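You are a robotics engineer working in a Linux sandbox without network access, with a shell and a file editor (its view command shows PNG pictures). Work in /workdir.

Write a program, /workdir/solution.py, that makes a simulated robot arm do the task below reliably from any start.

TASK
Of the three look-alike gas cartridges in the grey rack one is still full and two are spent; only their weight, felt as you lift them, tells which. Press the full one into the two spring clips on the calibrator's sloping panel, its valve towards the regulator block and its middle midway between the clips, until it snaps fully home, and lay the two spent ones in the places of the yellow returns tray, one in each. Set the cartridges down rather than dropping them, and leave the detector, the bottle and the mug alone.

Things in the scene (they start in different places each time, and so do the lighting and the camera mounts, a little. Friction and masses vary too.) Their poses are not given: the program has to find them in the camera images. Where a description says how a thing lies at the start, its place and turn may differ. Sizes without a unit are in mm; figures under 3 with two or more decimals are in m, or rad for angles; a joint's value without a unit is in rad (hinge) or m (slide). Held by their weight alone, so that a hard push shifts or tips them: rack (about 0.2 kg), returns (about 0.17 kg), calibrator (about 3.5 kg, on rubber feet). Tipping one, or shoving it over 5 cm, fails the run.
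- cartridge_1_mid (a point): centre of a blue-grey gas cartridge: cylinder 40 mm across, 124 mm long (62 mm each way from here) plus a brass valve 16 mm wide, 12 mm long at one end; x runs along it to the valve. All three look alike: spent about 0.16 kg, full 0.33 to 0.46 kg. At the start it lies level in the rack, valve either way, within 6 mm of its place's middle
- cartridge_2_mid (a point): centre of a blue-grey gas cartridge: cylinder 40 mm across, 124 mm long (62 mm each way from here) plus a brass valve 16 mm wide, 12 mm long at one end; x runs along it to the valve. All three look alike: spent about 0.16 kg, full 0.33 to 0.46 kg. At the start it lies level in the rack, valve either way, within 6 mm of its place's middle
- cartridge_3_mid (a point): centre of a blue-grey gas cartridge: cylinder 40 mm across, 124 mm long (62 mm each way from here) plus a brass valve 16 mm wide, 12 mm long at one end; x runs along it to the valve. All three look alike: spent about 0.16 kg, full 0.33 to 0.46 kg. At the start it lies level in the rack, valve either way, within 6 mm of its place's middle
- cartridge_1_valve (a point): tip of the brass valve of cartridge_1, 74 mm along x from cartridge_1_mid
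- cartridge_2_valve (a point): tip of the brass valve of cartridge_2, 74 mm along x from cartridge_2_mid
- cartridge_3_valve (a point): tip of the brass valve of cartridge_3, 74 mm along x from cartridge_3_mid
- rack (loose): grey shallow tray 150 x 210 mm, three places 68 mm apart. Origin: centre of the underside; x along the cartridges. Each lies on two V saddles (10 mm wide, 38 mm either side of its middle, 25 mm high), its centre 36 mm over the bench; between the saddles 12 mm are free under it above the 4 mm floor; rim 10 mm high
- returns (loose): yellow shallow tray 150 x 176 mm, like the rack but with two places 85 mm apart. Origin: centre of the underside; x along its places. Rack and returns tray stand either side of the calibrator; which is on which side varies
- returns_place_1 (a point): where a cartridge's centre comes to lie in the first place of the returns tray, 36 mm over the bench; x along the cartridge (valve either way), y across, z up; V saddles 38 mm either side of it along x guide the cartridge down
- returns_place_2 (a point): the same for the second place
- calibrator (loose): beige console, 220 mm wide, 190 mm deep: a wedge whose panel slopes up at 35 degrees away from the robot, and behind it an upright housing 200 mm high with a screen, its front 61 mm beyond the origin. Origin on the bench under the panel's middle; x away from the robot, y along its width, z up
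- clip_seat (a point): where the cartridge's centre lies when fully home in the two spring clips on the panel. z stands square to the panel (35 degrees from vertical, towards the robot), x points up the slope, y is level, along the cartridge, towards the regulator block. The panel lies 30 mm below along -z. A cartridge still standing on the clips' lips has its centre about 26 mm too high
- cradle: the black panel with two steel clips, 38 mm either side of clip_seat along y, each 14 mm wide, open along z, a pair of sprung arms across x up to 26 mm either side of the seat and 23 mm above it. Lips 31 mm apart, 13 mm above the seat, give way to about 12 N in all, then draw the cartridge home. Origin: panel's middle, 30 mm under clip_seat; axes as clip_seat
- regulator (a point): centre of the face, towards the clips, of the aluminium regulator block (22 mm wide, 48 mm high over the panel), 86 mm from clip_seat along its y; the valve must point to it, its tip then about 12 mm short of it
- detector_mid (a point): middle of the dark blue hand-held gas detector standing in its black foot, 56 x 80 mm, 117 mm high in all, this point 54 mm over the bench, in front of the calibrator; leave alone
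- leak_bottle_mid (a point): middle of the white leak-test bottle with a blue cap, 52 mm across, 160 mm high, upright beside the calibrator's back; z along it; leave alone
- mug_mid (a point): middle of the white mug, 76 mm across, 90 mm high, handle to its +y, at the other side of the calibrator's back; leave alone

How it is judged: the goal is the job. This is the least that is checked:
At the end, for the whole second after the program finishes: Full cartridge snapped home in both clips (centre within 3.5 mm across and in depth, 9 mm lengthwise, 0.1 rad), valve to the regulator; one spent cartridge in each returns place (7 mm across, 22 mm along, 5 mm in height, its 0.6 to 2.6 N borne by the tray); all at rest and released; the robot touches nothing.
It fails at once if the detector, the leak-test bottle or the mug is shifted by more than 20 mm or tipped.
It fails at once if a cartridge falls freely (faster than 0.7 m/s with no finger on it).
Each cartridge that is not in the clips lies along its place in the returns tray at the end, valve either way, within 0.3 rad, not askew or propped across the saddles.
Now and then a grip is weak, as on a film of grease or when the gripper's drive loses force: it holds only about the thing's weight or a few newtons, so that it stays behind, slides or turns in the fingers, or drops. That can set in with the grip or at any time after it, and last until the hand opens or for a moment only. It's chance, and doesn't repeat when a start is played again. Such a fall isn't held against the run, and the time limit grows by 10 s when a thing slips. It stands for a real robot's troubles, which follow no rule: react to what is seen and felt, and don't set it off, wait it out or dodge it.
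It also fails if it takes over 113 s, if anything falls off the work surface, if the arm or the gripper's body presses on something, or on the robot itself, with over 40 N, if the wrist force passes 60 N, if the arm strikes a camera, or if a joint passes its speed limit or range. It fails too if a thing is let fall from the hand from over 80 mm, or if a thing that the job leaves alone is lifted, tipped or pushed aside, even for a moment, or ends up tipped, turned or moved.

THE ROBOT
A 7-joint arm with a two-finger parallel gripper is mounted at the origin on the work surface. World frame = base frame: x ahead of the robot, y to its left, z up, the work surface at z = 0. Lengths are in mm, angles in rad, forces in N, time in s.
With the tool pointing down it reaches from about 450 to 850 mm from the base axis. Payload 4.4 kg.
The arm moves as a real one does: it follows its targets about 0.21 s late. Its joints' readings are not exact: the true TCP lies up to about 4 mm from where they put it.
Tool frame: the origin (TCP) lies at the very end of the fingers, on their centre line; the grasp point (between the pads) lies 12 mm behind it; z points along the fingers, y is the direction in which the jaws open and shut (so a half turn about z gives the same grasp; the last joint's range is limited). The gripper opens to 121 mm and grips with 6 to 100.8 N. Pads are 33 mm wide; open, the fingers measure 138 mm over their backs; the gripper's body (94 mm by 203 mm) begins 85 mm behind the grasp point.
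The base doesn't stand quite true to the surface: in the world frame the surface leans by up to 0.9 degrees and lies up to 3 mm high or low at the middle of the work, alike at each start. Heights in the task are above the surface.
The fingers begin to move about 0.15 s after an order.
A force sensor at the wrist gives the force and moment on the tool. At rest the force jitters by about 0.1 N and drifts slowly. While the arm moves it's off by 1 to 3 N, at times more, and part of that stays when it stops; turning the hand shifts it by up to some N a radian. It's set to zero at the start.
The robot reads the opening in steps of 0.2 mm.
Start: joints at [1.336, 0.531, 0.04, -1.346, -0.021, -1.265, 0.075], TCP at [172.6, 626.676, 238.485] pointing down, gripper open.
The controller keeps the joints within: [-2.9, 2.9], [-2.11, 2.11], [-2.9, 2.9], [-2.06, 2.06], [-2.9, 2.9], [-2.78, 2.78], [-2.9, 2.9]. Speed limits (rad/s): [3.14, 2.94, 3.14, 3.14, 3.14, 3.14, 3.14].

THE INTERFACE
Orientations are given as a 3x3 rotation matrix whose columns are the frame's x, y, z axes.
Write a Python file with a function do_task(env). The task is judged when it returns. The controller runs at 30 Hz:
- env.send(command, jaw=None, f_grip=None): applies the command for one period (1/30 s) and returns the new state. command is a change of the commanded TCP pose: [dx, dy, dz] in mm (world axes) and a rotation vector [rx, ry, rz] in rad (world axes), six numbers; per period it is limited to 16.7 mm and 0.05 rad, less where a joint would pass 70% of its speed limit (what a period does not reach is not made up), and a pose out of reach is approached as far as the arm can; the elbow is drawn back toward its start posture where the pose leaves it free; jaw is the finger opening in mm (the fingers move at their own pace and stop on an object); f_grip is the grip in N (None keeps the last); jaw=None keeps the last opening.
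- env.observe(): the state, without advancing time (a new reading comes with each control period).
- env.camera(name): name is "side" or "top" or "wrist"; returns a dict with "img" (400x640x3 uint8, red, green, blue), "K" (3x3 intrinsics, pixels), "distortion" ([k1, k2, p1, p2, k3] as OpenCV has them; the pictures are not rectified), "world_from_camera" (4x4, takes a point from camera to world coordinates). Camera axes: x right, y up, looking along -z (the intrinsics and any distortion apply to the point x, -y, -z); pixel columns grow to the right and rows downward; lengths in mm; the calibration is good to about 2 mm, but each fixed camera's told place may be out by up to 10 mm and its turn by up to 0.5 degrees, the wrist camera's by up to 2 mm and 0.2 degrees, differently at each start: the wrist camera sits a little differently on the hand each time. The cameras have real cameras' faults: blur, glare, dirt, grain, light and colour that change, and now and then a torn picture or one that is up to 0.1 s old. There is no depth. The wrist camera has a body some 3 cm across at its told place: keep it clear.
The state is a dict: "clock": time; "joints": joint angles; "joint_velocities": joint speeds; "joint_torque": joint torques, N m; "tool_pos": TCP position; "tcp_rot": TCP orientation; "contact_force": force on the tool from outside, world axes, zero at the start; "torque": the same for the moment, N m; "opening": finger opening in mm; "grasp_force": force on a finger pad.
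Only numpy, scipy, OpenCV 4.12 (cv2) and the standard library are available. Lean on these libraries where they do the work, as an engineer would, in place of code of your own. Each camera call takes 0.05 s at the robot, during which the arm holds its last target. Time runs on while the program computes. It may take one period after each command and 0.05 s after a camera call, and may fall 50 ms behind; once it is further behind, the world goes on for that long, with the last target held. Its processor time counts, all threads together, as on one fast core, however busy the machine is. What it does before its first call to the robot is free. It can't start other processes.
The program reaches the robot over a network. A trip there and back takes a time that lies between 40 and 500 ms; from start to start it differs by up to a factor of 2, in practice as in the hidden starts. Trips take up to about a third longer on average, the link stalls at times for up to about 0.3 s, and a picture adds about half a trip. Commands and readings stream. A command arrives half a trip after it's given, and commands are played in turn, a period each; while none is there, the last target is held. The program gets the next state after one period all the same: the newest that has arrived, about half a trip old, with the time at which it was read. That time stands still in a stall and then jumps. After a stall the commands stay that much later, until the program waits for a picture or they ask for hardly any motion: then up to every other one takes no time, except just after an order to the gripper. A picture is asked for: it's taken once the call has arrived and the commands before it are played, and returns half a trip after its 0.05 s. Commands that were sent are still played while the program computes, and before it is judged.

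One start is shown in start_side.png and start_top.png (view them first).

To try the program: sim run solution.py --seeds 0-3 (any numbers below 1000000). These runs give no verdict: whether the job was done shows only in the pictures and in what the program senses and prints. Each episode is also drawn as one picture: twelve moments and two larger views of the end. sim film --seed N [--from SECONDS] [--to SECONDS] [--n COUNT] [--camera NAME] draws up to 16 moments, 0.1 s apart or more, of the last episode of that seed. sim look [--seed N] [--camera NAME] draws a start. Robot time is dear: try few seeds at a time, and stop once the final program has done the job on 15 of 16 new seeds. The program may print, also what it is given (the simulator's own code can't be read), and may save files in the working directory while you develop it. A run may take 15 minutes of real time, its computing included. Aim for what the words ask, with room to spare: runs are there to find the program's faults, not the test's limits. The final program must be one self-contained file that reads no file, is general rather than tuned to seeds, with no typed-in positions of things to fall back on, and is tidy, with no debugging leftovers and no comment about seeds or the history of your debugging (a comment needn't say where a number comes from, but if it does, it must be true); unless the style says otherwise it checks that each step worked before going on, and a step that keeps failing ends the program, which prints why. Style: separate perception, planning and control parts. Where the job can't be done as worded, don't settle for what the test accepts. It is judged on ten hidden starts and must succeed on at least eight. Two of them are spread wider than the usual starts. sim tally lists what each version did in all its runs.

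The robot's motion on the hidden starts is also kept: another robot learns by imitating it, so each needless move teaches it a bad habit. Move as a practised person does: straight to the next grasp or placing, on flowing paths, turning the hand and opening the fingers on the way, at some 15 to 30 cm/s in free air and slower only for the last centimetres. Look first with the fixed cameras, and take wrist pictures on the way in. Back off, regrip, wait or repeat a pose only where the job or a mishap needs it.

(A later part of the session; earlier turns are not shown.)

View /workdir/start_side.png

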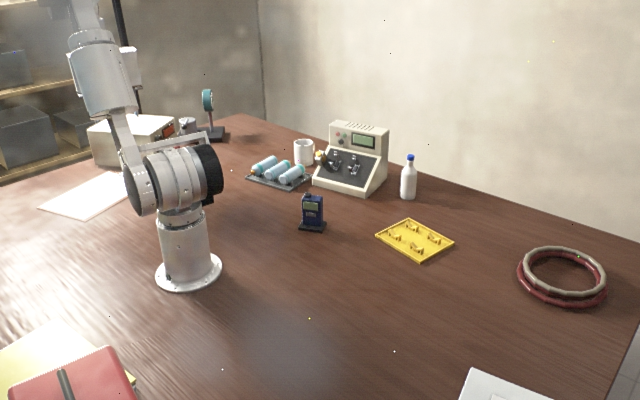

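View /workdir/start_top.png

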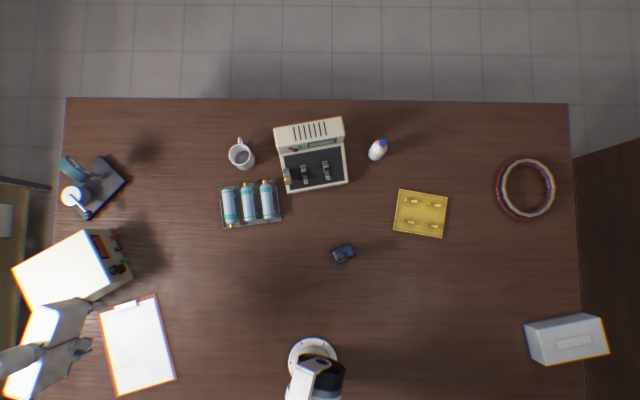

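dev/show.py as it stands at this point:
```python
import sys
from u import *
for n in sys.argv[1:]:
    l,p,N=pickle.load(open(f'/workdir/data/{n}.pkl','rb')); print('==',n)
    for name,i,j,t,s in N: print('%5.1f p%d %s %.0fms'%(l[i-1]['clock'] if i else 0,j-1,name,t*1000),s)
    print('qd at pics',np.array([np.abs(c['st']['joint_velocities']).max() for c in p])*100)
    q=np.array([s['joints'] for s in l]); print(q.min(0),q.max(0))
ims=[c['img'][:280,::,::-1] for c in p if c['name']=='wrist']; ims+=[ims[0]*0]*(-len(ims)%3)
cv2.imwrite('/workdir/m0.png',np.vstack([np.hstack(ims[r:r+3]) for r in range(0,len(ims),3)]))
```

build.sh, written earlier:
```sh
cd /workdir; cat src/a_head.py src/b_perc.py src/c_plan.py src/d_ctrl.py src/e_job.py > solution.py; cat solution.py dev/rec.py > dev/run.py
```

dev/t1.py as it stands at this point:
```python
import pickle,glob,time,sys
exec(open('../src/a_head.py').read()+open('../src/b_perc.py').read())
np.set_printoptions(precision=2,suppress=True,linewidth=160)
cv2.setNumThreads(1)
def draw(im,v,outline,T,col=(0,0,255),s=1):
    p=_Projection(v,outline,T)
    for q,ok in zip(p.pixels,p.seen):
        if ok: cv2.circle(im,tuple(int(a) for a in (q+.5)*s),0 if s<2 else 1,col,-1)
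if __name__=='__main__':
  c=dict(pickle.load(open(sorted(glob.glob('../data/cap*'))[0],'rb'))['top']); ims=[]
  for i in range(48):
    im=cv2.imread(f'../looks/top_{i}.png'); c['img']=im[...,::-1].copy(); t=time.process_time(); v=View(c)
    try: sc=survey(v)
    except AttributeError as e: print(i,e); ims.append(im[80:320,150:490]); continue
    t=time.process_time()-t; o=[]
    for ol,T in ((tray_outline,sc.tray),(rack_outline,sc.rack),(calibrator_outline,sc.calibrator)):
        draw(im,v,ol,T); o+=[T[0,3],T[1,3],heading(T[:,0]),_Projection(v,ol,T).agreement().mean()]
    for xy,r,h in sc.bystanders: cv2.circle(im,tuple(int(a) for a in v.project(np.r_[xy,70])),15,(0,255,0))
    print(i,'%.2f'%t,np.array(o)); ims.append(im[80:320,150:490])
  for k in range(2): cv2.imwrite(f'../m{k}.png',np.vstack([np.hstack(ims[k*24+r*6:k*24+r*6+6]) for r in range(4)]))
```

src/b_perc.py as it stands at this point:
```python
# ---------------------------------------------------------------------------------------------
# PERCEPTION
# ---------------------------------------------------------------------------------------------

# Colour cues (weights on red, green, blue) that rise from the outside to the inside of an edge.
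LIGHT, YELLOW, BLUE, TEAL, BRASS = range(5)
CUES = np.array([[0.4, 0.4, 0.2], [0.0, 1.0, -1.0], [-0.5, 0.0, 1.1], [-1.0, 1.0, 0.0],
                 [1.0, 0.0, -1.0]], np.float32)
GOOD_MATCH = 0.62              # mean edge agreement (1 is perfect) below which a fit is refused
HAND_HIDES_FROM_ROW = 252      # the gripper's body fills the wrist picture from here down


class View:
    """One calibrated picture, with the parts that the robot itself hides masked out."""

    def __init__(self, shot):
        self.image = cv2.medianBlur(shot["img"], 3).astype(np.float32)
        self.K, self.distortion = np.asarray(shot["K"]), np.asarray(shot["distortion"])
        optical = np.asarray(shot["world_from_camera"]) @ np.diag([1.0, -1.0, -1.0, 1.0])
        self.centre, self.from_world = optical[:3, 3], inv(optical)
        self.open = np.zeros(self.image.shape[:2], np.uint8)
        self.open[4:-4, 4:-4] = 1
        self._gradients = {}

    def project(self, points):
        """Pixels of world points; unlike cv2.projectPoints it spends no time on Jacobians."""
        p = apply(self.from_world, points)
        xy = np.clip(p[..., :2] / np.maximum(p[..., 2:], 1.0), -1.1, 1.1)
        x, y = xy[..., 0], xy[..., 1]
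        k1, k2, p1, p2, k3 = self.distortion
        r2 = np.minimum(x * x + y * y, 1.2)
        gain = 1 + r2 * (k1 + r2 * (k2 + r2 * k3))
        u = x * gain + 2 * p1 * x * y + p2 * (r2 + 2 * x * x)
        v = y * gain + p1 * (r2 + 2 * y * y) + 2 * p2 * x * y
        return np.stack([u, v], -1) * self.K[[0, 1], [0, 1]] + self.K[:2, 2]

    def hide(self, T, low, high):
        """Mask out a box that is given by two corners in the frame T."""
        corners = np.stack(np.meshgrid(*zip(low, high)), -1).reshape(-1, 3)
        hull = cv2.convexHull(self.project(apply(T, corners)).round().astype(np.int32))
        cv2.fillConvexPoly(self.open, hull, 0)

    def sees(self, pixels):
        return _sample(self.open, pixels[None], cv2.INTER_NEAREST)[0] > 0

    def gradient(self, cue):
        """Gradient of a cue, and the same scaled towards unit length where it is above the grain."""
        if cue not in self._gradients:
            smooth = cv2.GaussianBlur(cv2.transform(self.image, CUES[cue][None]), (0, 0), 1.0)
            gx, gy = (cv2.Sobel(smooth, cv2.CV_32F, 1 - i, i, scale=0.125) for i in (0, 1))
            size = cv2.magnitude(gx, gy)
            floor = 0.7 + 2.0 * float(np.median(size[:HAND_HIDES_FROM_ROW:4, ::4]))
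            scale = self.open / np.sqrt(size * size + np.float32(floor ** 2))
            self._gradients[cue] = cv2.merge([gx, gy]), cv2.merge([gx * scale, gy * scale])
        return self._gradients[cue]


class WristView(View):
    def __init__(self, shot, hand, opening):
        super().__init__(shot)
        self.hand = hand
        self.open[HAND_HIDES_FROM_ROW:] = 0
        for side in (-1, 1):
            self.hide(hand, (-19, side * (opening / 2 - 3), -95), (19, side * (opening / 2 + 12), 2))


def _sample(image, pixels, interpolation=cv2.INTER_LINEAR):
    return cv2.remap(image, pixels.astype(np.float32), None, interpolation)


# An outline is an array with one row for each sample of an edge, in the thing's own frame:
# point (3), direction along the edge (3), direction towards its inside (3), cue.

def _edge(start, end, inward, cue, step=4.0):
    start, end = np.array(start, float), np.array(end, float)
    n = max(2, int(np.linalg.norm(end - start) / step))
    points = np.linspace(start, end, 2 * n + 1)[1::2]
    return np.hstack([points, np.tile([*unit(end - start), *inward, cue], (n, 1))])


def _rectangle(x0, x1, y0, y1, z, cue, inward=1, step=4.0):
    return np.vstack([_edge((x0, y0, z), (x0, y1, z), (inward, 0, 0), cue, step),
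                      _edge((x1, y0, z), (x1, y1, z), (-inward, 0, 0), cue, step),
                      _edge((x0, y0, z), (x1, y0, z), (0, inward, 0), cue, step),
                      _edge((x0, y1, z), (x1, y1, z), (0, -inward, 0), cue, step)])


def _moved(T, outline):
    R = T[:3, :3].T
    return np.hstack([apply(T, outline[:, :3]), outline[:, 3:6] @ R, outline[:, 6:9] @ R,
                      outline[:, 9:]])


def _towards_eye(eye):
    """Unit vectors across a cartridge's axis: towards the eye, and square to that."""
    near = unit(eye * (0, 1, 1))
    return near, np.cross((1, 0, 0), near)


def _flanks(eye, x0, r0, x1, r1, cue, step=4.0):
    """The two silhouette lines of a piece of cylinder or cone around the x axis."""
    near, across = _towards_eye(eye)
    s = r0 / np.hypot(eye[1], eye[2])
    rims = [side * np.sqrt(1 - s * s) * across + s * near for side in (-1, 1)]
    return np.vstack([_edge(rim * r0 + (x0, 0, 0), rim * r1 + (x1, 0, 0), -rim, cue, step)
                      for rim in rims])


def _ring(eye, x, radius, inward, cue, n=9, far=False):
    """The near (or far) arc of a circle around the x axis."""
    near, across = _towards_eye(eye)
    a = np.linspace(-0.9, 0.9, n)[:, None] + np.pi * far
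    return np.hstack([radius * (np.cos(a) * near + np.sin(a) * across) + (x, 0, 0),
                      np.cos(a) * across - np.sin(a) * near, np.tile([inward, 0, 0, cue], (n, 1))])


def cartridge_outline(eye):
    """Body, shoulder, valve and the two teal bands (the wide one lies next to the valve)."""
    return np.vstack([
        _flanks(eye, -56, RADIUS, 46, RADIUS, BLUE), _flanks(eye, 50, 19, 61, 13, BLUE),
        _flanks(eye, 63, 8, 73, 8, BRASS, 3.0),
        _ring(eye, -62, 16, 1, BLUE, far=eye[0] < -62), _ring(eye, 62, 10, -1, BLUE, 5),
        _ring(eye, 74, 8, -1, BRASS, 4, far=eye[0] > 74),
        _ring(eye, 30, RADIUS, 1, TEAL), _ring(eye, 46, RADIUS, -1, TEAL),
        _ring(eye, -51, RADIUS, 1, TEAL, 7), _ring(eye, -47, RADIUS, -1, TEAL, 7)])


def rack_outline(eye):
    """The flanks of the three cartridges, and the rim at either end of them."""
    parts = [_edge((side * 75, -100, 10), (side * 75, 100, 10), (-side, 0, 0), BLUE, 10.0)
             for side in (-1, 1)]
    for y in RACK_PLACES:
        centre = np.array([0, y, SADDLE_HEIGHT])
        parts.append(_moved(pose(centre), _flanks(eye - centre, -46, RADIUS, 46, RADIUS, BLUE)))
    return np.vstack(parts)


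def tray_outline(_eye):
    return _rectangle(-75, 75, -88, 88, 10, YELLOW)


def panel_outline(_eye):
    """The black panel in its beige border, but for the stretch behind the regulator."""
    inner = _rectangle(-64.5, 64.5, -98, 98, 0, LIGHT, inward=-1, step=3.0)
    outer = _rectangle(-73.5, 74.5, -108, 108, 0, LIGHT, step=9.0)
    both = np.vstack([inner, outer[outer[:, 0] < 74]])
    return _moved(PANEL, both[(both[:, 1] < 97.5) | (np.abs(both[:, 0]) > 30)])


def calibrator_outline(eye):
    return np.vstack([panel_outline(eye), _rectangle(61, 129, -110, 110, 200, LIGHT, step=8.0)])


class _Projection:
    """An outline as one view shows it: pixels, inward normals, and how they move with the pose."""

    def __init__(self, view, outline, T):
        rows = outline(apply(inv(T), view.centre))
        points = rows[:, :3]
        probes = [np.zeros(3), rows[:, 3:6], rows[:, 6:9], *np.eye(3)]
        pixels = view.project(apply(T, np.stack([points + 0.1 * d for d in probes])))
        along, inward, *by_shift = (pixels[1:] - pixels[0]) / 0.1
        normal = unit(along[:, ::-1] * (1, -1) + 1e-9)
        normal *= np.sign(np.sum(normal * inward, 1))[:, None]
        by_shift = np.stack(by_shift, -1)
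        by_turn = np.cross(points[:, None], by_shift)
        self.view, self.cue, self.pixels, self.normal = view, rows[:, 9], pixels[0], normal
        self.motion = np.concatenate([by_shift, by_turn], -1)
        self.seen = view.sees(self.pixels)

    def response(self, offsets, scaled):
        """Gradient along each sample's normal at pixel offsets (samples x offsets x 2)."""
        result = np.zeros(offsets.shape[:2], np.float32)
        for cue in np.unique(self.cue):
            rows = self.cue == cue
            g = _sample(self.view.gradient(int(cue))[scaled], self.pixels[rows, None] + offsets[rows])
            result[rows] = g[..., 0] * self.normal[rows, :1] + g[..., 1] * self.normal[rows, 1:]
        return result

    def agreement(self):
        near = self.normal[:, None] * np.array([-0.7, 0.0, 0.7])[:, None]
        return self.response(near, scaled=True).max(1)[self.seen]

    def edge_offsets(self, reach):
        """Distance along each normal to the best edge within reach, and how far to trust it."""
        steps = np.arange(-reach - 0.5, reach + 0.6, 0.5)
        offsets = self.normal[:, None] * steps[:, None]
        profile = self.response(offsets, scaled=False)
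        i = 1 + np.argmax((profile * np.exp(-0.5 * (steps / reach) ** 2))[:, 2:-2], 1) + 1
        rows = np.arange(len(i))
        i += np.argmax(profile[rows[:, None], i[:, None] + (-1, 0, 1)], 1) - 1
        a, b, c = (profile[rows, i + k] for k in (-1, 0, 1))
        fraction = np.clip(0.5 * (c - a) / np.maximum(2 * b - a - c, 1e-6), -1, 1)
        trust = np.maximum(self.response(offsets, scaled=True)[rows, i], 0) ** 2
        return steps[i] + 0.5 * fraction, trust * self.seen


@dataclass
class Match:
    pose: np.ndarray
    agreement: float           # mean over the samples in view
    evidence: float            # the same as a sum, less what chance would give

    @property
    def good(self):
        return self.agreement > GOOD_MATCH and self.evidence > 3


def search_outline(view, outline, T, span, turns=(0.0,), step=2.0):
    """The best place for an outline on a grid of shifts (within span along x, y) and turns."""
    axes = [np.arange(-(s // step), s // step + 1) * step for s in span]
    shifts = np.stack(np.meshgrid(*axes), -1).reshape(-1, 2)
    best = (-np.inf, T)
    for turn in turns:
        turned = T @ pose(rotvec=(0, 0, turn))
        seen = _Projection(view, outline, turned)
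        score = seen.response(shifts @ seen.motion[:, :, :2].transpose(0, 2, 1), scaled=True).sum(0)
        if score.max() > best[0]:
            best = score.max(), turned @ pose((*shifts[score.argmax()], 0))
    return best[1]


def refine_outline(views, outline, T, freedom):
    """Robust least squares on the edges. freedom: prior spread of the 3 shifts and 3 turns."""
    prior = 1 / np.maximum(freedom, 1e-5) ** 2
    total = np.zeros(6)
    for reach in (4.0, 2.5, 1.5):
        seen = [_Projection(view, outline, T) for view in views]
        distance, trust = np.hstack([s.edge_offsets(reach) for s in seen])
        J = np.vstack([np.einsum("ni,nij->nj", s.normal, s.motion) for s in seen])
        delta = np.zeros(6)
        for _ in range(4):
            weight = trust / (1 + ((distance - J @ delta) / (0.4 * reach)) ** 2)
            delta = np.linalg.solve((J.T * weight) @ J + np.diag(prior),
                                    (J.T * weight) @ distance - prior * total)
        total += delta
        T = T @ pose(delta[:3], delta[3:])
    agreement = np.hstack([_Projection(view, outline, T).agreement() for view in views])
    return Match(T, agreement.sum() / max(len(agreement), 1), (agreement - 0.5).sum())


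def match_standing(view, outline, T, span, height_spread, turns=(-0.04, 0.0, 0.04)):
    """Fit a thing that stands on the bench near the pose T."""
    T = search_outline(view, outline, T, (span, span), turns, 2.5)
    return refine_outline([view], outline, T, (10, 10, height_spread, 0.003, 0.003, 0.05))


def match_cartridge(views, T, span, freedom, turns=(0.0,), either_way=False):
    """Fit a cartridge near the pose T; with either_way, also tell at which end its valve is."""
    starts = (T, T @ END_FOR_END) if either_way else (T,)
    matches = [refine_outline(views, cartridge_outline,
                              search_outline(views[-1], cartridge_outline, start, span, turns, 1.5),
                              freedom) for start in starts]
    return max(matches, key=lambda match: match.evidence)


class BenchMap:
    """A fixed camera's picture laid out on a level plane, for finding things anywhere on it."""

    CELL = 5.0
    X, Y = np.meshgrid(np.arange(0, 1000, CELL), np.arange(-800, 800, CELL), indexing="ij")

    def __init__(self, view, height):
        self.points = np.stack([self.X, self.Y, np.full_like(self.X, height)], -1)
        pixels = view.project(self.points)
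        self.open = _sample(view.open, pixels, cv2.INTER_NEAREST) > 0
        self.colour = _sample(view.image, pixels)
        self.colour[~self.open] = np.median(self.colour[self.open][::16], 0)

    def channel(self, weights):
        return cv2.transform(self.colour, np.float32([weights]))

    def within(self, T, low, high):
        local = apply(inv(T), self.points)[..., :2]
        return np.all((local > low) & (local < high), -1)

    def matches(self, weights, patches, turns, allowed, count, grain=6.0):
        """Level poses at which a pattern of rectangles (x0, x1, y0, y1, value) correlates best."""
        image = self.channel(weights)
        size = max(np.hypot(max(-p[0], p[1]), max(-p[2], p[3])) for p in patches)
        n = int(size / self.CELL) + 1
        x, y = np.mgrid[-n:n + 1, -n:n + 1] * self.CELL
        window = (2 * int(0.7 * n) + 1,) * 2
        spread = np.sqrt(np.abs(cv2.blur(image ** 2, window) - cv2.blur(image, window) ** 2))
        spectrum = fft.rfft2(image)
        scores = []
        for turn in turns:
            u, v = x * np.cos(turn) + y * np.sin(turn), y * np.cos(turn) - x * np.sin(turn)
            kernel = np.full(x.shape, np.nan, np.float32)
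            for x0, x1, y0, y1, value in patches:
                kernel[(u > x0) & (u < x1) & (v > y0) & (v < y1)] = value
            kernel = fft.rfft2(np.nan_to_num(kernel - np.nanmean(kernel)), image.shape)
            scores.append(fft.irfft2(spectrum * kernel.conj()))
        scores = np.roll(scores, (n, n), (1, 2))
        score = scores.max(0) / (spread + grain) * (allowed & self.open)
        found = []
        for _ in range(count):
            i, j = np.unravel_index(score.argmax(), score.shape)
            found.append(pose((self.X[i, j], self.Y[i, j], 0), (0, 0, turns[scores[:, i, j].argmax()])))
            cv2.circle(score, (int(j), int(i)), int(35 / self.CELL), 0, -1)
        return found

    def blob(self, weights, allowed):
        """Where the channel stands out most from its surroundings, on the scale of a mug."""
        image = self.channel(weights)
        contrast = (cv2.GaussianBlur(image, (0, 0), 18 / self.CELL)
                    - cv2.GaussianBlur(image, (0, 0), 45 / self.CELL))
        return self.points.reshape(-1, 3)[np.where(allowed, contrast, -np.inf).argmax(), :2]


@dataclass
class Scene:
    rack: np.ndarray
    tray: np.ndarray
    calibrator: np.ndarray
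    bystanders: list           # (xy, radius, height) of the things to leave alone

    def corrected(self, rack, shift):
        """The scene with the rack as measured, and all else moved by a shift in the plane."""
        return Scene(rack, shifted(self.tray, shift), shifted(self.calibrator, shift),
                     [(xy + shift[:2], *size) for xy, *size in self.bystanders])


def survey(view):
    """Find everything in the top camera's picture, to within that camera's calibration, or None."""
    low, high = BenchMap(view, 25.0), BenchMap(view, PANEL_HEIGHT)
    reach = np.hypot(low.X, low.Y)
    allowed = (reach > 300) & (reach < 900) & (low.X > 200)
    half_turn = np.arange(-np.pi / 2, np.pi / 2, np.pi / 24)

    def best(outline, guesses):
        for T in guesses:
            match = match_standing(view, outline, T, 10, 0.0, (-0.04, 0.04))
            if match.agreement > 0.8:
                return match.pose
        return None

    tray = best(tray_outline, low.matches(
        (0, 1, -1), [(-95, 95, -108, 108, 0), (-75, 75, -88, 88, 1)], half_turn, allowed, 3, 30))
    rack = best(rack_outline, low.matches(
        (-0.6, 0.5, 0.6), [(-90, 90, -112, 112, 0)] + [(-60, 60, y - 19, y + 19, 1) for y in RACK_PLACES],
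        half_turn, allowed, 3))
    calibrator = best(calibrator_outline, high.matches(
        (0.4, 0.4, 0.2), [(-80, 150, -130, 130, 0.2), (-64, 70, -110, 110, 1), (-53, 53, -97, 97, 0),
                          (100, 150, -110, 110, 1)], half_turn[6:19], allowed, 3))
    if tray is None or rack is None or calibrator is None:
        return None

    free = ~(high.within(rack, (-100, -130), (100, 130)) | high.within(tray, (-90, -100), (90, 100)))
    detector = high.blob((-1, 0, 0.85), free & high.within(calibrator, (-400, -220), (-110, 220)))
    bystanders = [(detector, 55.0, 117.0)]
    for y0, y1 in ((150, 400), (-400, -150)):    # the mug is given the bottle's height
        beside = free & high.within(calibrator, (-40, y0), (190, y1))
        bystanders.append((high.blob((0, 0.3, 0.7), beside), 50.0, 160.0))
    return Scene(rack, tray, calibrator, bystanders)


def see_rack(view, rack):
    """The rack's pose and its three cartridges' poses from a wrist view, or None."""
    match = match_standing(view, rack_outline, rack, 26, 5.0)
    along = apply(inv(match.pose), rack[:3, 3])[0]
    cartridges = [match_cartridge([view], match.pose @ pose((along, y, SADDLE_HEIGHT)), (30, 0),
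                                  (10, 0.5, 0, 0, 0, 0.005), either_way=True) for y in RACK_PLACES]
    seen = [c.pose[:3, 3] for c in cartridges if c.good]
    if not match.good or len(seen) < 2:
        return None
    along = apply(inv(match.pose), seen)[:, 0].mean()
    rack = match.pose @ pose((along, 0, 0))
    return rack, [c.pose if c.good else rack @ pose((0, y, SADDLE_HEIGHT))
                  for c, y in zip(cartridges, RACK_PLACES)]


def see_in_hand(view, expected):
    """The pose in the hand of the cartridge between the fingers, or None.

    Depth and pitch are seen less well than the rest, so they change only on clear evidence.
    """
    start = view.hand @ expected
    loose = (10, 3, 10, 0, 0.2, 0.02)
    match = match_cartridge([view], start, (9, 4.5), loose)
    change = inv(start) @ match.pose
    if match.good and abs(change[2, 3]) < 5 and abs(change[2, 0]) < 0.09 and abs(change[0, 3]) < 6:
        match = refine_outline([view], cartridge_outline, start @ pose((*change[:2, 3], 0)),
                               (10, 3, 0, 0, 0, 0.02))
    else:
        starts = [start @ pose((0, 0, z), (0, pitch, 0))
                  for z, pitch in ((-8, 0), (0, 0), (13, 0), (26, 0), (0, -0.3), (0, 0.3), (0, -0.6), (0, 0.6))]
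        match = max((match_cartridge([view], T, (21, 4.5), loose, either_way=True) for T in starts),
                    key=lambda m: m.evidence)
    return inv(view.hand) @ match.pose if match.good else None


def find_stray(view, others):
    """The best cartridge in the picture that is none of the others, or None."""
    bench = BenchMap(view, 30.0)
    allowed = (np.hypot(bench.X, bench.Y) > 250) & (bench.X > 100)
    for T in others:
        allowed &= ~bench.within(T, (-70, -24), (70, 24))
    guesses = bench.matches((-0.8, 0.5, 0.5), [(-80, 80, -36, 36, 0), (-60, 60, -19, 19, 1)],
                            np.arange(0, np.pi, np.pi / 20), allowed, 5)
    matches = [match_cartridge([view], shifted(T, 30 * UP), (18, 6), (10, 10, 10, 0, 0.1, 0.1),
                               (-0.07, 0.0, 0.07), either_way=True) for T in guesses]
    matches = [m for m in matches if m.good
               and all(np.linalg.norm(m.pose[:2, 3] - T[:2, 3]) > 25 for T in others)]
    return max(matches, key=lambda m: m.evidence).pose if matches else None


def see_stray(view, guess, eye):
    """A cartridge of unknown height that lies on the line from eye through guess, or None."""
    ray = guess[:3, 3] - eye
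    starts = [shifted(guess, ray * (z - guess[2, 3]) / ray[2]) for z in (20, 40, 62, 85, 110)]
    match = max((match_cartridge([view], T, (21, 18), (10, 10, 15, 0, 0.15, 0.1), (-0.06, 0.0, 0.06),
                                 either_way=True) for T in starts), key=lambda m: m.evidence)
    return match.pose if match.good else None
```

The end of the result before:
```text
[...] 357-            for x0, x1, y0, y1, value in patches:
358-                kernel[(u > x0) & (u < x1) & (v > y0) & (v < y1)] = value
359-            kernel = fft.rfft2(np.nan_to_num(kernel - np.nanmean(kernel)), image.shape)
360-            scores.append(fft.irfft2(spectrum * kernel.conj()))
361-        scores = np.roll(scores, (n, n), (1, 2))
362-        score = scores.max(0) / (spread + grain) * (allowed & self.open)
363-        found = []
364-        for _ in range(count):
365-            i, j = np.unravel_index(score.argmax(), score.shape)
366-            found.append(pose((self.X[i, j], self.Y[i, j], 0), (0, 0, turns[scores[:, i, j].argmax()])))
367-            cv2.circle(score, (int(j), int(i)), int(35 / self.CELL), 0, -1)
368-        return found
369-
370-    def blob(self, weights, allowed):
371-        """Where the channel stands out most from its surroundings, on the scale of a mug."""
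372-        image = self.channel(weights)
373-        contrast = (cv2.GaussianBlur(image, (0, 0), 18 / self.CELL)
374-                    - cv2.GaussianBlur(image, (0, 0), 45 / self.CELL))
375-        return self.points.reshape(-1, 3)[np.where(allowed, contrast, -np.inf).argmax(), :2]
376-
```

```bash
cd /workdir; python3 - <<'E'
s=open('src/b_perc.py').read()
s=s.replace("""(allowed & self.open)
        found""","""(allowed & self.open)
        score = np.pad(score[n:-n, n:-n], n)       # the correlation wraps round at the border
        found""").replace("np.arange(0, 1000, CELL), np.arange(-800, 800, CELL)","np.arange(0, 1080, CELL), np.arange(-900, 900, CELL)")
s=s.replace("allowed = (reach > 300) & (reach < 900) & (low.X > 200)","allowed = (reach > 300) & (reach < 880) & (low.X > 200) & (np.abs(low.Y) < 620)")
open('src/b_perc.py','w').write(s)
E
sh build.sh; cd dev; OMP_NUM_THREADS=1 python3 t1.py | tr -d '[]'| awk '{print $1,$2,$6,$10,$14}' | tr '\n' ';' && cd .. && sim run dev/run.py --seeds 0 | tee out.txt; cd dev; python3 show.py $(awk '/rec r/{print $2}' ../out.txt)
```

```text
0 0.54 0.99 0.99 0.98;1 0.44 0.99 0.98 0.97;2 0.43 0.98 0.98 0.98;3 0.39 0.99 0.99 0.98;4 0.38 0.98 0.99 0.98;5 0.44 0.99 0.98 0.98;6 0.42 0.98 0.95 0.97;7 0.42 0.99 0.99 0.98;8 0.41 0.99 0.98 0.98;9 0.42 0.98 0.98 0.97;10 0.43 0.99 0.99 0.98;11 0.52 0.99 0.93 0.96;12 0.46 0.99 0.98 0.98;13 0.50 0.98 0.97 0.97;14 0.44 0.99 0.98 0.98;15 0.43 0.99 0.99 0.98;16 0.40 0.98 0.98 0.97;17 0.47 0.99 0.98 0.98;18 0.43 0.99 0.98 0.97;19 0.44 0.99 0.96 0.98;20 0.44 0.99 0.97 0.97;21 0.58 0.99 0.99 0.98;22 0.49 0.98 0.97 0.98;23 0.45 0.99 0.98 0.98;24 0.43 0.99 0.98 0.98;25 0.39 0.98 0.98 0.97;26 0.40 0.99 0.98 0.97;27 0.35 0.99 0.98 0.98;28 0.38 0.98 0.98 0.97;29 0.41 0.99 0.99 0.98;30 0.44 0.99 0.98 0.97;31 0.49 0.98 0.97 0.98;32 0.44 0.99 0.99 0.98;33 0.40 0.99 0.98 0.98;34 0.40 0.99 0.98 0.98;35 0.55 0.99 0.99 0.98;36 0.39 0.99 0.99 0.98;37 0.43 0.99 0.99 0.98;38 0.42 0.99 0.98 0.98;39 0.42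 0.98 0.99 0.97;40 0.44 0.99 0.99 0.98;41 0.46 0.99 0.98 0.98;42 0.40 0.98 0.98 0.98;43 0.39 0.99 0.98 0.97;44 0.38 0.99 0.99 0.97;45 0.45 0.99 0.99 0.98;46 0.38 0.99 0.99 0.98;47 0.44 0.98 0.98 0.98;seed 0: ran (66.63 s, 3.39 s of it while the program computed)
  peaks (forces smoothed over 0.04 s; joint_speed as a share of its limit): {'wrist_N': 30.29, 'joint_speed': 0.42}
  printed:
    rec r1324273556
    9.3 s: weighed 0.44 kg
    25.0 s: could not make out the cartridge
    39.8 s: the cartridge does not lie in its place in the tray
    54.0 s: could not make out the cartridge
    56.8 s: the fallen cartridge is not where it seemed to be
    59.6 s: the fallen cartridge is not where it seemed to be
    62.3 s: the fallen cartridge is not where it seemed to be
    65.0 s: the fallen cartridge is not where it seemed to be
    Stopped: a cartridge could not be delivered in 5 tries: the fallen cartridge is not where it seemed to be.
seed 0 drawn, picture: /workdir/pics/film_7_0.png
1 run
== r1324273556
  0.0 p0 match_standing 31ms tray_outline from [490. 225.   0.] yaw -0.262 pit 0.000 -> [490.1 226.3   0. ] yaw -0.208 pit 0.000 a0.99 e78.6
  0.0 p0 match_standing 35ms rack_outline from [ 460. -390.    0.] yaw 0.000 pit 0.000 -> [ 466.  -387.1    0. ] yaw 0.083 pit -0.000 a0.99 e86.9
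  0.0 p0 match_standing 36ms calibrator_outline from [660. -10.   0.] yaw -0.262 pit 0.000 -> [661.7 -10.4   0. ] yaw -0.197 pit 0.002 a0.98 e150.2
  0.0 p0 survey 765ms 
  0.0 p0 choose_stance 32ms [ 4.6041e+02 -3.1936e+02  2.6980e+01  8.0000e-02 -0.0000e+00  0.0000e+00]
  0.0 p0 plan_route 8ms maxz 233 goal [ 4.6041e+02 -3.1936e+02  1.1198e+02  8.0000e-02 -0.0000e+00  0.0000e+00]
  5.0 p1 match_standing 194ms rack_outline from [ 466.  -387.1    0. ] yaw 0.083 pit -0.000 -> [ 4.586e+02 -3.926e+02  4.000e-01] yaw 0.100 pit -0.000 a0.95 e55.8
  5.0 p1 match_cartridge 180ms [ 460.5 -460.6   36.3] yaw 0.102 pit -0.000 a0.91 e31.1
  5.0 p1 match_cartridge 50ms [ 459.8 -392.8   36.4] yaw 0.103 pit -0.000 a0.73 e15.4
  5.0 p1 match_cartridge 54ms [ 464.5 -323.7   36.5] yaw -3.041 pit 0.000 a0.61 e9.2
  9.3 p1 plan_route 8ms maxz 160 goal [ 5.9802e+02 -5.1400e+00  1.4507e+02  1.3700e+00 -7.0000e-02 -3.6000e-01]
 11.5 p2 match_cartridge 70ms [598.4  -2.4 142.8] yaw 1.401 pit 0.057 a0.50 e0.0
 11.5 p2 match_cartridge 52ms [596.8  -8.4 143.6] yaw -1.763 pit -0.004 a0.97 e18.4
 11.5 p2 match_cartridge 56ms [596.6  -8.3 144.2] yaw -1.765 pit 0.001 a0.97 e18.4
 11.5 p2 match_cartridge 61ms [582.4  -5.3 177.2] yaw -1.811 pit 0.132 a0.94 e16.4
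 11.5 p2 match_cartridge 57ms [581.9  -5.3 178.6] yaw -1.817 pit 0.149 a0.94 e15.8
 11.5 p2 match_cartridge 56ms [587.6   1.8 165.5] yaw -1.702 pit -0.210 a0.75 e9.9
 11.5 p2 match_cartridge 60ms [596.5  -8.3 144.3] yaw -1.765 pit 0.001 a0.97 e18.4
 11.5 p2 match_cartridge 55ms [588.4  -3.5 159.5] yaw -1.539 pit -0.521 a0.53 e1.0
 11.5 p2 match_cartridge 60ms [595.5   4.4 152.9] yaw 1.235 pit -0.338 a0.58 e4.7
 11.5 p2 see_in_hand 543ms [ 0.  0. -9.] yaw 0.000 pit 0.000 -> [-2.4 -0.9  1.4] yaw 3.137 pit 0.006
 11.5 p2 match_standing 68ms panel_outline from [652.4 -16.    0. ] yaw -0.197 pit 0.002 -> [653.5 -16.2   1.4] yaw -0.184 pit 0.001 a0.93 e44.1
 11.5 p2 plan_route 12ms maxz 161 goal [ 5.9398e+02 -7.6000e+00  1.5591e+02 -1.7600e+00 -6.0000e-02 -3.6000e-01]
 16.0 p3 match_cartridge 71ms [593.6  -4.5 162.2] yaw 1.393 pit 0.016 a0.98 e18.6
 16.0 p3 match_cartridge 58ms [593.3  -4.4 162.9] yaw 1.401 pit 0.034 a0.98 e18.7
 16.0 p3 match_cartridge 61ms [593.6  -4.5 162.2] yaw 1.393 pit 0.016 a0.98 e18.6
 16.0 p3 match_cartridge 59ms [593.1  -4.1 163.5] yaw 1.403 pit 0.039 a0.98 e18.7
 16.0 p3 match_cartridge 59ms [592.2  -3.7 166.1] yaw 1.413 pit 0.068 a0.97 e18.5
 16.0 p3 match_cartridge 55ms [593.3  -4.  163.3] yaw 1.407 pit 0.053 a0.98 e18.7
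 16.0 p3 match_cartridge 58ms [593.5 -15.8 157.5] yaw -1.844 pit 0.212 a0.57 e3.7
 16.0 p3 match_cartridge 60ms [5.907e+02 4.000e-01 1.722e+02] yaw 1.493 pit 0.274 a0.65 e5.6
 16.0 p3 match_cartridge 52ms [594.7  -4.8 161.1] yaw 1.216 pit -0.416 a0.51 e0.4
 16.0 p3 see_in_hand 538ms [-2.4 -0.9  1.4] yaw 3.137 pit 0.006 -> [-2.9 -1.2 -7.2] yaw 3.140 pit -0.050
 16.0 p3 match_standing 56ms panel_outline from [653.5 -16.2   1.4] yaw -0.184 pit 0.001 -> [656.8 -12.    1.5] yaw -0.180 pit 0.001 a0.87 e54.9
 19.3 p3 press_home 208ms (True, -0.08932814773077628, array([640.62, -12.28,  88.99,  -1.76,  -0.12,  -0.36]), array([-0.57,  0.1 ,  0.82]))
 19.6 p4 match_cartridge 75ms [639.4  -8.3  95.2] yaw 1.423 pit 0.066 a0.81 e16.2
 19.6 p4 see_in_hand 99ms [-2.9 -1.2 -7.2] yaw 3.140 pit -0.050 -> [-2.6 -0.3 -7.2] yaw 3.141 pit -0.050
 19.6 p4 delivered 0ms True [-0.3  0.7  0.1] yaw -0.001 pit -0.000
 19.6 p4 choose_stance 39ms [ 4.5984e+02 -3.9284e+02  2.7420e+01  1.0000e-01 -0.0000e+00  0.0000e+00]
 19.6 p4 plan_route 8ms maxz 161 goal [ 4.5984e+02 -3.9284e+02  1.1242e+02  1.0000e-01 -0.0000e+00  0.0000e+00]
 23.1 p5 match_cartridge 84ms [ 458.9 -392.8   36.4] yaw 0.110 pit -0.000 a0.43 e-5.7
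 23.9 p6 match_cartridge 88ms [ 458.8 -392.8   36.4] yaw 0.112 pit -0.000 a0.40 e-7.6
 24.7 p7 match_cartridge 99ms [ 458.8 -392.8   36.4] yaw 0.111 pit -0.000 a0.40 e-7.9
 25.3 p8 match_cartridge 106ms [ 460.8 -401.7   29.7] yaw 0.089 pit 0.038 a0.31 e-15.3
 25.3 p8 match_cartridge 68ms [ 478.  -357.8   25.9] yaw -3.047 pit -0.021 a0.24 e-21.8
 25.3 p8 match_cartridge 75ms [ 524.7 -177.5   27.4] yaw 1.798 pit -0.016 a0.49 e-0.4
 25.3 p8 match_cartridge 72ms [ 501.7 -327.6   30.5] yaw -0.601 pit 0.047 a0.17 e-37.0
 25.3 p8 match_cartridge 75ms [ 490.9 -165.5   28. ] yaw -0.086 pit 0.099 a0.29 e-19.4
 25.3 p8 find_stray 590ms None
 25.3 p9 match_cartridge 117ms [ 775.6 -249.4   26.7] yaw 2.438 pit 0.169 a0.56 e6.4
 25.3 p9 match_cartridge 72ms [ 455.1 -375.2   30. ] yaw -2.904 pit -0.105 a0.65 e16.7
 25.3 p9 match_cartridge 75ms [ 286.1 -132.3   28.8] yaw -0.774 pit -0.026 a0.54 e4.4
 25.3 p9 match_cartridge 80ms [ 467.5 -632.4   27.7] yaw -0.618 pit -0.024 a0.52 e2.5
 25.3 p9 match_cartridge 78ms [308.7 755.3  31.4] yaw -2.675 pit -0.068 a0.41 e-10.0
 25.3 p9 find_stray 560ms [ 455.1 -375.2   30. ] yaw -2.904 pit -0.105
 25.3 p9 choose_stance 36ms [ 4.4675e+02 -3.8058e+02  2.1050e+01  2.4000e-01  2.0000e-02 -1.0000e-01]
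 25.3 p9 plan_route 12ms maxz 188 goal [ 4.0529e+02 -3.9060e+02  1.8750e+02  2.4000e-01  2.0000e-02 -1.0000e-01]
 27.6 p10 match_cartridge 156ms [ 458.9 -391.6   40. ] yaw 0.105 pit 0.088 a0.77 e30.8
 27.6 p10 match_cartridge 110ms [ 459.  -391.6   40.8] yaw 0.104 pit 0.093 a0.77 e30.5
 27.6 p10 match_cartridge 111ms [ 454.8 -391.5   54. ] yaw 0.103 pit -0.000 a0.72 e25.2
 27.6 p10 match_cartridge 108ms [ 454.9 -341.9   91.8] yaw 0.094 pit 0.152 a0.45 e-4.8
 27.6 p10 match_cartridge 104ms [ 442.1 -345.5  109.2] yaw -3.008 pit 0.010 a0.57 e6.0
 27.6 p10 see_stray 593ms [ 458.9 -391.6   40. ] yaw 0.105 pit 0.088
 27.6 p10 delivered 0ms False 
 27.6 p10 choose_stance 28ms [ 4.5974e+02 -3.9150e+02  3.1060e+01  1.0000e-01  1.0000e-02 -9.0000e-02]
 27.6 p10 plan_route 8ms maxz 184 goal [ 4.5227e+02 -3.9229e+02  1.1573e+02  1.0000e-01  1.0000e-02 -9.0000e-02]
 29.4 p11 match_cartridge 86ms [ 459.  -391.7   42.4] yaw 0.102 pit 0.063 a0.66 e31.8
 32.9 p11 choose_stance 19ms [ 4.8965e+02  2.6220e+02  2.7030e+01 -2.1000e-01 -0.0000e+00 -0.0000e+00]
 32.9 p11 plan_route 12ms maxz 168 goal [ 4.8965e+02  2.6220e+02  1.1203e+02 -2.1000e-01 -0.0000e+00 -0.0000e+00]
 36.5 p12 match_cartridge 55ms [489.9 265.1 111.6] yaw -0.220 pit -0.017 a0.66 e8.0
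 36.5 p12 match_cartridge 52ms [489.8 265.2 110.8] yaw -0.221 pit -0.016 a0.63 e6.8
 36.5 p12 match_cartridge 51ms [489.9 265.1 111.6] yaw -0.220 pit -0.017 a0.66 e8.0
 36.5 p12 match_cartridge 43ms [489.6 262.8 128. ] yaw -0.216 pit -0.088 a0.48 e-0.9
 36.5 p12 match_cartridge 44ms [513.1 261.3 139.7] yaw 2.920 pit -0.165 a0.54 e2.0
 36.5 p12 match_cartridge 47ms [496.9 260.7 122.1] yaw -0.217 pit 0.225 a0.40 e-5.4
 36.5 p12 match_cartridge 47ms [487.9 265.5 116.8] yaw -0.225 pit -0.189 a0.65 e7.7
 36.5 p12 match_cartridge 48ms [500.  264.3 126.3] yaw 2.917 pit -0.479 a0.47 e-1.4
 36.5 p12 match_cartridge 51ms [495.2 263.6 125.4] yaw 2.935 pit 0.423 a0.53 e1.3
 36.5 p12 see_in_hand 447ms [ 0.  0. -9.] yaw 0.000 pit 0.000 -> [-0.8 -3.5  1. ] yaw 0.011 pit 0.018
 36.5 p12 match_standing 36ms tray_outline from [480.9 220.6   0. ] yaw -0.208 pit 0.000 -> [486.  225.9  -3.1] yaw -0.205 pit 0.000 a0.97 e36.8
 36.5 p12 choose_stance 20ms [ 4.9478e+02  2.6391e+02  3.3900e+01 -1.9000e-01 -0.0000e+00 -2.0000e-02]
 39.1 p12 lay_down 161ms felt True at -1.5 cmd -4.8
 39.4 p13 match_cartridge 51ms [494.9 264.5  42.7] yaw -0.194 pit -0.013 a0.80 e19.5
 39.4 p13 match_cartridge 55ms [494.  266.5  30.5] yaw -0.190 pit -0.003 a0.69 e12.4
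 39.4 p13 match_cartridge 60ms [494.9 264.5  42.7] yaw -0.194 pit -0.013 a0.80 e19.5
 39.4 p13 match_cartridge 58ms [494.9 264.4  43.3] yaw -0.192 pit -0.006 a0.80 e19.6
 39.4 p13 match_cartridge 55ms [494.9 264.4  43.8] yaw -0.192 pit -0.009 a0.80 e19.6
 39.4 p13 match_cartridge 55ms [495.2 264.3  42.2] yaw -0.193 pit 0.068 a0.79 e18.7
 39.4 p13 match_cartridge 55ms [492.5 266.3  34. ] yaw -0.183 pit -0.094 a0.71 e13.8
 39.4 p13 match_cartridge 59ms [495.2 264.4  40.5] yaw -0.195 pit 0.159 a0.73 e15.1
 39.4 p13 match_cartridge 56ms [505.8 263.4  35.3] yaw 2.975 pit 0.423 a0.58 e5.1
 39.4 p13 see_in_hand 512ms [-0.8 -3.5  1. ] yaw 0.011 pit 0.018 -> [  0.4  -0.4 -14.5] yaw -0.002 pit 0.024
 39.4 p13 delivered 0ms False [ 0.9 -3.  10.4] yaw 0.013 pit -0.006
 40.0 p13 choose_stance 38ms [ 4.9489e+02  2.6438e+02  3.4350e+01 -1.9000e-01  0.0000e+00  1.0000e-02]
 40.0 p13 plan_route 8ms maxz 119 goal [ 4.9540e+02  2.6428e+02  1.1935e+02 -1.9000e-01  0.0000e+00  1.0000e-02]
 41.2 p14 match_cartridge 95ms [494.9 264.5  46.6] yaw -0.193 pit -0.030 a0.80 e42.4
 44.6 p14 choose_stance 12ms [ 4.9468e+02  2.6751e+02  2.3900e+01 -2.1000e-01 -0.0000e+00 -0.0000e+00]
 44.6 p14 plan_route 8ms maxz 109 goal [ 4.9468e+02  2.6751e+02  1.0890e+02 -2.1000e-01 -0.0000e+00 -0.0000e+00]
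 45.8 p15 match_cartridge 73ms [496.2 268.4 105.1] yaw -0.206 pit 0.096 a0.44 e-3.1
 45.8 p15 match_cartridge 51ms [496.3 268.6 103.3] yaw -0.209 pit 0.107 a0.42 e-4.0
 45.8 p15 match_cartridge 55ms [513.3 264.  114.9] yaw 2.941 pit 0.147 a0.45 e-2.5
 45.8 p15 match_cartridge 59ms [513.6 267.9 123.7] yaw 2.945 pit -0.019 a0.55 e2.4
 45.8 p15 match_cartridge 48ms [512.6 265.3 139.2] yaw 2.948 pit -0.011 a0.41 e-4.2
 45.8 p15 match_cartridge 48ms [492.  272.6 108.8] yaw 2.933 pit -0.372 a0.63 e4.5
 45.8 p15 match_cartridge 54ms [492.1 270.6 104.3] yaw -0.214 pit -0.113 a0.65 e7.5
 45.8 p15 match_cartridge 51ms [494.4 268.5 121.9] yaw 2.933 pit -0.521 a0.40 e-3.4
 45.8 p15 match_cartridge 61ms [505.4 268.5 104.4] yaw 2.949 pit 0.396 a0.54 e2.1
 45.8 p15 see_in_hand 511ms [ 0.  0. -9.] yaw 0.000 pit 0.000 -> [-3.2 -2.6  3.9] yaw 0.009 pit 0.113
 45.8 p15 match_standing 52ms tray_outline from [486.  225.9  -3.1] yaw -0.205 pit 0.000 -> [486.5 227.8  -4.2] yaw -0.207 pit 0.000 a0.98 e35.7
 45.8 p15 choose_stance 21ms [ 4.9737e+02  2.6621e+02  3.6120e+01 -2.0000e-01 -2.0000e-02 -1.1000e-01]
 47.6 p15 lay_down 103ms felt True at 3.8 cmd -0.5
 47.9 p16 match_cartridge 51ms [497.6 266.8  44. ] yaw -0.196 pit 0.007 a0.78 e18.0
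 47.9 p16 match_cartridge 55ms [498.3 267.5  37.9] yaw -0.195 pit 0.014 a0.79 e19.3
 47.9 p16 match_cartridge 55ms [497.6 266.8  44. ] yaw -0.196 pit 0.007 a0.78 e18.0
 47.9 p16 match_cartridge 56ms [497.6 266.8  44.3] yaw -0.196 pit 0.004 a0.78 e18.0
 47.9 p16 match_cartridge 56ms [497.5 266.8  44.9] yaw -0.196 pit 0.002 a0.78 e17.9
 47.9 p16 match_cartridge 56ms [497.3 266.9  42.8] yaw -0.199 pit 0.099 a0.73 e14.9
 47.9 p16 match_cartridge 55ms [500.7 266.3  43.9] yaw -0.174 pit -0.219 a0.62 e8.0
 47.9 p16 match_cartridge 60ms [498.2 266.8  40.5] yaw -0.204 pit 0.211 a0.69 e12.9
 47.9 p16 match_cartridge 60ms [498.6 265.3  19.9] yaw 2.923 pit 0.399 a0.55 e3.2
 47.9 p16 see_in_hand 508ms [-3.2 -2.6  3.9] yaw 0.009 pit 0.113 -> [ 0.5 -1.5 -2.1] yaw -0.004 pit 0.099
 47.9 p16 delivered 0ms True [ 3.4 -1.1  6. ] yaw 0.012 pit 0.014
 47.9 p16 choose_stance 36ms [ 4.6055e+02 -4.6060e+02  2.7340e+01  1.0000e-01 -0.0000e+00  0.0000e+00]
 47.9 p16 plan_route 8ms maxz 160 goal [ 4.6055e+02 -4.6060e+02  1.1234e+02  1.0000e-01 -0.0000e+00  0.0000e+00]
 52.2 p17 match_cartridge 89ms [ 458.6 -459.4   36.3] yaw 0.096 pit -0.000 a0.43 e-5.3
 53.0 p18 match_cartridge 92ms [ 458.6 -459.5   36.3] yaw 0.096 pit -0.000 a0.44 e-4.4
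 53.6 p19 match_cartridge 107ms [ 458.7 -459.4   36.3] yaw 0.098 pit -0.000 a0.46 e-2.9
 54.2 p20 match_cartridge 144ms [ 476.4 -471.9   41.8] yaw -3.037 pit -0.048 a0.44 e-5.4
 54.2 p20 match_cartridge 92ms [ 484.1 -439.3   29.4] yaw -3.046 pit 0.002 a0.16 e-34.9
 54.2 p20 match_cartridge 92ms [ 469.1 -327.7   43. ] yaw 0.132 pit -0.062 a0.44 e-5.7
 54.2 p20 match_cartridge 88ms [ 593.1 -687.    37.7] yaw 0.512 pit -0.056 a0.50 e-0.2
 54.2 p20 match_cartridge 104ms [ 475.7 -350.8   28.6] yaw -3.057 pit 0.023 a0.28 e-21.0
 54.2 p20 find_stray 755ms None
 54.2 p21 match_cartridge 120ms [ 465.2 -454.6   35. ] yaw 0.045 pit -0.082 a0.75 e28.3
 54.2 p21 match_cartridge 80ms [ 468.3 -734.7   24.4] yaw -0.815 pit 0.046 a0.49 e-1.6
 54.2 p21 match_cartridge 76ms [ 775.1 -250.    26.7] yaw 2.454 pit 0.168 a0.55 e5.9
 54.2 p21 match_cartridge 68ms [308.6 755.6  30.9] yaw -2.670 pit -0.063 a0.41 e-10.0
 54.2 p21 match_cartridge 48ms [408.1 809.9  32.5] yaw 0.579 pit -0.092 a0.43 e-8.0
 54.2 p21 find_stray 568ms [ 465.2 -454.6   35. ] yaw 0.045 pit -0.082
 54.2 p21 choose_stance 24ms [ 4.5517e+02 -4.6026e+02  2.6000e+01  5.0000e-02 -0.0000e+00  8.0000e-02]
 54.2 p21 plan_route 8ms maxz 197 goal [ 4.4427e+02 -4.6075e+02  1.9748e+02  5.0000e-02 -0.0000e+00  8.0000e-02]
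 56.5 p22 match_cartridge 131ms [ 459.  -466.3   33.1] yaw 0.095 pit -0.028 a0.46 e-4.3
 56.5 p22 match_cartridge 96ms [ 460.5 -465.9   38.2] yaw 0.098 pit 0.023 a0.48 e-2.8
 56.5 p22 match_cartridge 96ms [ 459.2 -458.6   65.1] yaw 0.109 pit -0.068 a0.47 e-3.1
 56.5 p22 match_cartridge 100ms [ 459.8 -458.2   80.5] yaw 0.105 pit -0.212 a0.34 e-18.2
 56.5 p22 match_cartridge 104ms [ 459.7 -455.8  114.1] yaw 0.038 pit -0.263 a0.42 e-8.1
 56.5 p22 see_stray 527ms None
 57.2 p23 match_cartridge 140ms [ 476.2 -377.3   36.4] yaw 0.094 pit 0.016 a0.20 e-32.0
 57.2 p23 match_cartridge 88ms [ 456.9 -418.4   26.4] yaw -0.029 pit -0.001 a0.17 e-33.9
 57.2 p23 match_cartridge 72ms [ 526.6 -179.    27.9] yaw -1.110 pit -0.025 a0.44 e-4.6
 57.2 p23 match_cartridge 92ms [ 567.9 -700.6   33.4] yaw 0.838 pit -0.066 a0.27 e-24.9
 57.2 p23 match_cartridge 88ms [ 507.  -345.3   31.6] yaw 1.671 pit 0.036 a0.27 e-25.3
 57.2 p23 find_stray 707ms None
 57.2 p24 match_cartridge 104ms [ 464.7 -456.3   30.6] yaw 0.077 pit -0.020 a0.83 e36.4
 57.2 p24 match_cartridge 68ms [ 775.9 -249.8   26. ] yaw 2.442 pit 0.175 a0.57 e7.9
 57.2 p24 match_cartridge 76ms [ 510.4 -827.3   28.4] yaw -0.739 pit -0.017 a0.62 e13.5
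 57.2 p24 match_cartridge 72ms [ 306.4 -175.9   27.7] yaw 2.448 pit 0.014 a0.61 e11.8
 57.2 p24 match_cartridge 72ms [309.  755.4  31.4] yaw -2.672 pit -0.066 a0.41 e-10.3
 57.2 p24 find_stray 512ms [ 464.7 -456.3   30.6] yaw 0.077 pit -0.020
 57.2 p24 choose_stance 32ms [ 4.5524e+02 -4.6192e+02  2.1570e+01  8.0000e-02 -0.0000e+00  2.0000e-02]
 57.2 p24 plan_route 8ms maxz 197 goal [ 4.3379e+02 -4.6358e+02  1.9204e+02  8.0000e-02 -0.0000e+00  2.0000e-02]
 59.2 p25 match_cartridge 167ms [ 458. -459.   36.] yaw 0.093 pit -0.027 a0.48 e-2.4
 59.2 p25 match_cartridge 132ms [ 458.1 -459.    36.7] yaw 0.094 pit -0.017 a0.48 e-2.5
 59.2 p25 match_cartridge 132ms [ 456.6 -458.6   61.5] yaw 0.092 pit -0.090 a0.43 e-8.3
 59.2 p25 match_cartridge 116ms [ 469.7 -457.    76. ] yaw 0.100 pit 0.051 a0.36 e-15.4
 59.2 p25 match_cartridge 128ms [ 465.7 -455.8  110.3] yaw -3.080 pit -0.026 a0.39 e-12.0
 59.2 p25 see_stray 679ms None
 60.1 p26 match_cartridge 121ms [ 459.6 -392.5   35. ] yaw -3.047 pit -0.036 a0.23 e-23.3
 60.1 p26 match_cartridge 81ms [ 473.6 -352.7   35. ] yaw -3.005 pit -0.025 a0.22 e-31.1
 60.1 p26 match_cartridge 78ms [ 482.6 -438.2   28.8] yaw -3.073 pit -0.024 a0.20 e-33.6
 60.1 p26 match_cartridge 76ms [ 562.2 -715.    30.7] yaw -2.354 pit -0.025 a0.31 e-21.6
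 60.1 p26 match_cartridge 83ms [ 516.  -169.6   26.7] yaw -0.905 pit -0.018 a0.35 e-11.0
 60.1 p26 find_stray 593ms None
 60.1 p27 match_cartridge 119ms [ 465.1 -456.4   29.6] yaw 0.065 pit -0.019 a0.83 e36.9
 60.1 p27 match_cartridge 76ms [ 775.8 -249.8   25.9] yaw 2.441 pit 0.173 a0.56 e6.9
 60.1 p27 match_cartridge 76ms [ 276.4 -197.8   26.8] yaw -0.965 pit -0.018 a0.59 e9.9
 60.1 p27 match_cartridge 75ms [ 449.8 -831.1   28.3] yaw -0.882 pit -0.103 a0.68 e19.8
 60.1 p27 match_cartridge 82ms [308.6 755.2  31.5] yaw -2.673 pit -0.067 a0.41 e-10.2
 60.1 p27 find_stray 539ms [ 465.1 -456.4   29.6] yaw 0.065 pit -0.019
 60.1 p27 choose_stance 35ms [ 4.5568e+02 -4.6201e+02  2.0560e+01  7.0000e-02 -0.0000e+00  2.0000e-02]
 60.1 p27 plan_route 8ms maxz 192 goal [ 4.3395e+02 -4.6344e+02  1.9100e+02  7.0000e-02 -0.0000e+00  2.0000e-02]
 61.9 p28 match_cartridge 140ms [ 458. -459.   36.] yaw 0.095 pit -0.029 a0.48 e-2.5
 61.9 p28 match_cartridge 104ms [ 458.1 -459.    36.6] yaw 0.094 pit -0.016 a0.48 e-2.6
 61.9 p28 match_cartridge 104ms [ 461.7 -458.3   53.2] yaw 0.097 pit 0.140 a0.45 e-6.0
 61.9 p28 match_cartridge 104ms [ 469.6 -457.1   76.5] yaw 0.102 pit 0.072 a0.37 e-15.0
 61.9 p28 match_cartridge 107ms [ 465.3 -455.2  109.7] yaw -3.103 pit 0.001 a0.34 e-17.3
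 61.9 p28 see_stray 563ms None
 62.7 p29 match_cartridge 99ms [ 474.  -392.4   41.1] yaw 0.099 pit -0.013 a0.23 e-27.9
 62.7 p29 match_cartridge 64ms [ 482.4 -437.9   28.1] yaw -3.074 pit -0.005 a0.20 e-33.8
 62.7 p29 match_cartridge 66ms [ 562.5 -717.9   25.3] yaw -2.378 pit -0.061 a0.28 e-24.1
 62.7 p29 match_cartridge 71ms [ 526.7 -184.3   26.8] yaw 2.291 pit 0.031 a0.32 e-14.0
 62.7 p29 match_cartridge 67ms [ 459.9 -474.8   29.9] yaw 0.100 pit 0.001 a0.42 e-8.9
 62.7 p29 find_stray 545ms None
 62.7 p30 match_cartridge 99ms [ 465.2 -456.4   29.5] yaw 0.067 pit -0.019 a0.83 e36.7
 62.7 p30 match_cartridge 72ms [ 775.2 -250.1   26.7] yaw 2.452 pit 0.173 a0.57 e7.3
 62.7 p30 match_cartridge 75ms [ 274.8 -198.6   26.8] yaw -0.964 pit -0.020 a0.59 e9.7
 62.7 p30 match_cartridge 67ms [ 448.  -829.8   27.5] yaw -0.834 pit -0.068 a0.66 e18.1
 62.7 p30 match_cartridge 75ms [407.4 809.6  32.3] yaw 0.580 pit -0.092 a0.43 e-7.7
 62.7 p30 find_stray 543ms [ 465.2 -456.4   29.5] yaw 0.067 pit -0.019
 62.7 p30 choose_stance 31ms [ 4.5575e+02 -4.6208e+02  2.0490e+01  7.0000e-02 -0.0000e+00  2.0000e-02]
 62.7 p30 plan_route 8ms maxz 191 goal [ 4.3398e+02 -4.6354e+02  1.9093e+02  7.0000e-02 -0.0000e+00  2.0000e-02]
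 64.5 p31 match_cartridge 149ms [ 458. -459.   36.] yaw 0.094 pit -0.036 a0.48 e-2.2
 64.5 p31 match_cartridge 107ms [ 458.2 -459.    36.8] yaw 0.093 pit -0.024 a0.48 e-2.4
 64.5 p31 match_cartridge 96ms [ 461.7 -458.3   52.7] yaw 0.096 pit 0.132 a0.44 e-6.3
 64.5 p31 match_cartridge 100ms [ 469.7 -457.1   77.6] yaw 0.102 pit 0.093 a0.38 e-14.0
 64.5 p31 match_cartridge 106ms [ 465.7 -455.4  110.1] yaw -3.094 pit -0.028 a0.35 e-15.7
 64.5 p31 see_stray 557ms None
qd at pics [0.2  7.08 3.79 6.56 3.41 2.8  0.48 1.8  1.53 0.15 2.32 0.63 1.14 0.71 0.6  0.34 0.46 1.49 1.3  1.28 0.86 0.16 1.53 1.14 0.07 0.64 0.6  0.1  0.57 0.54 0.12
 0.29]
[-0.8   0.26 -0.77 -2.02 -0.22 -1.27 -1.08] [ 1.34  0.67  0.08 -1.35  0.62 -0.4   1.61]
```

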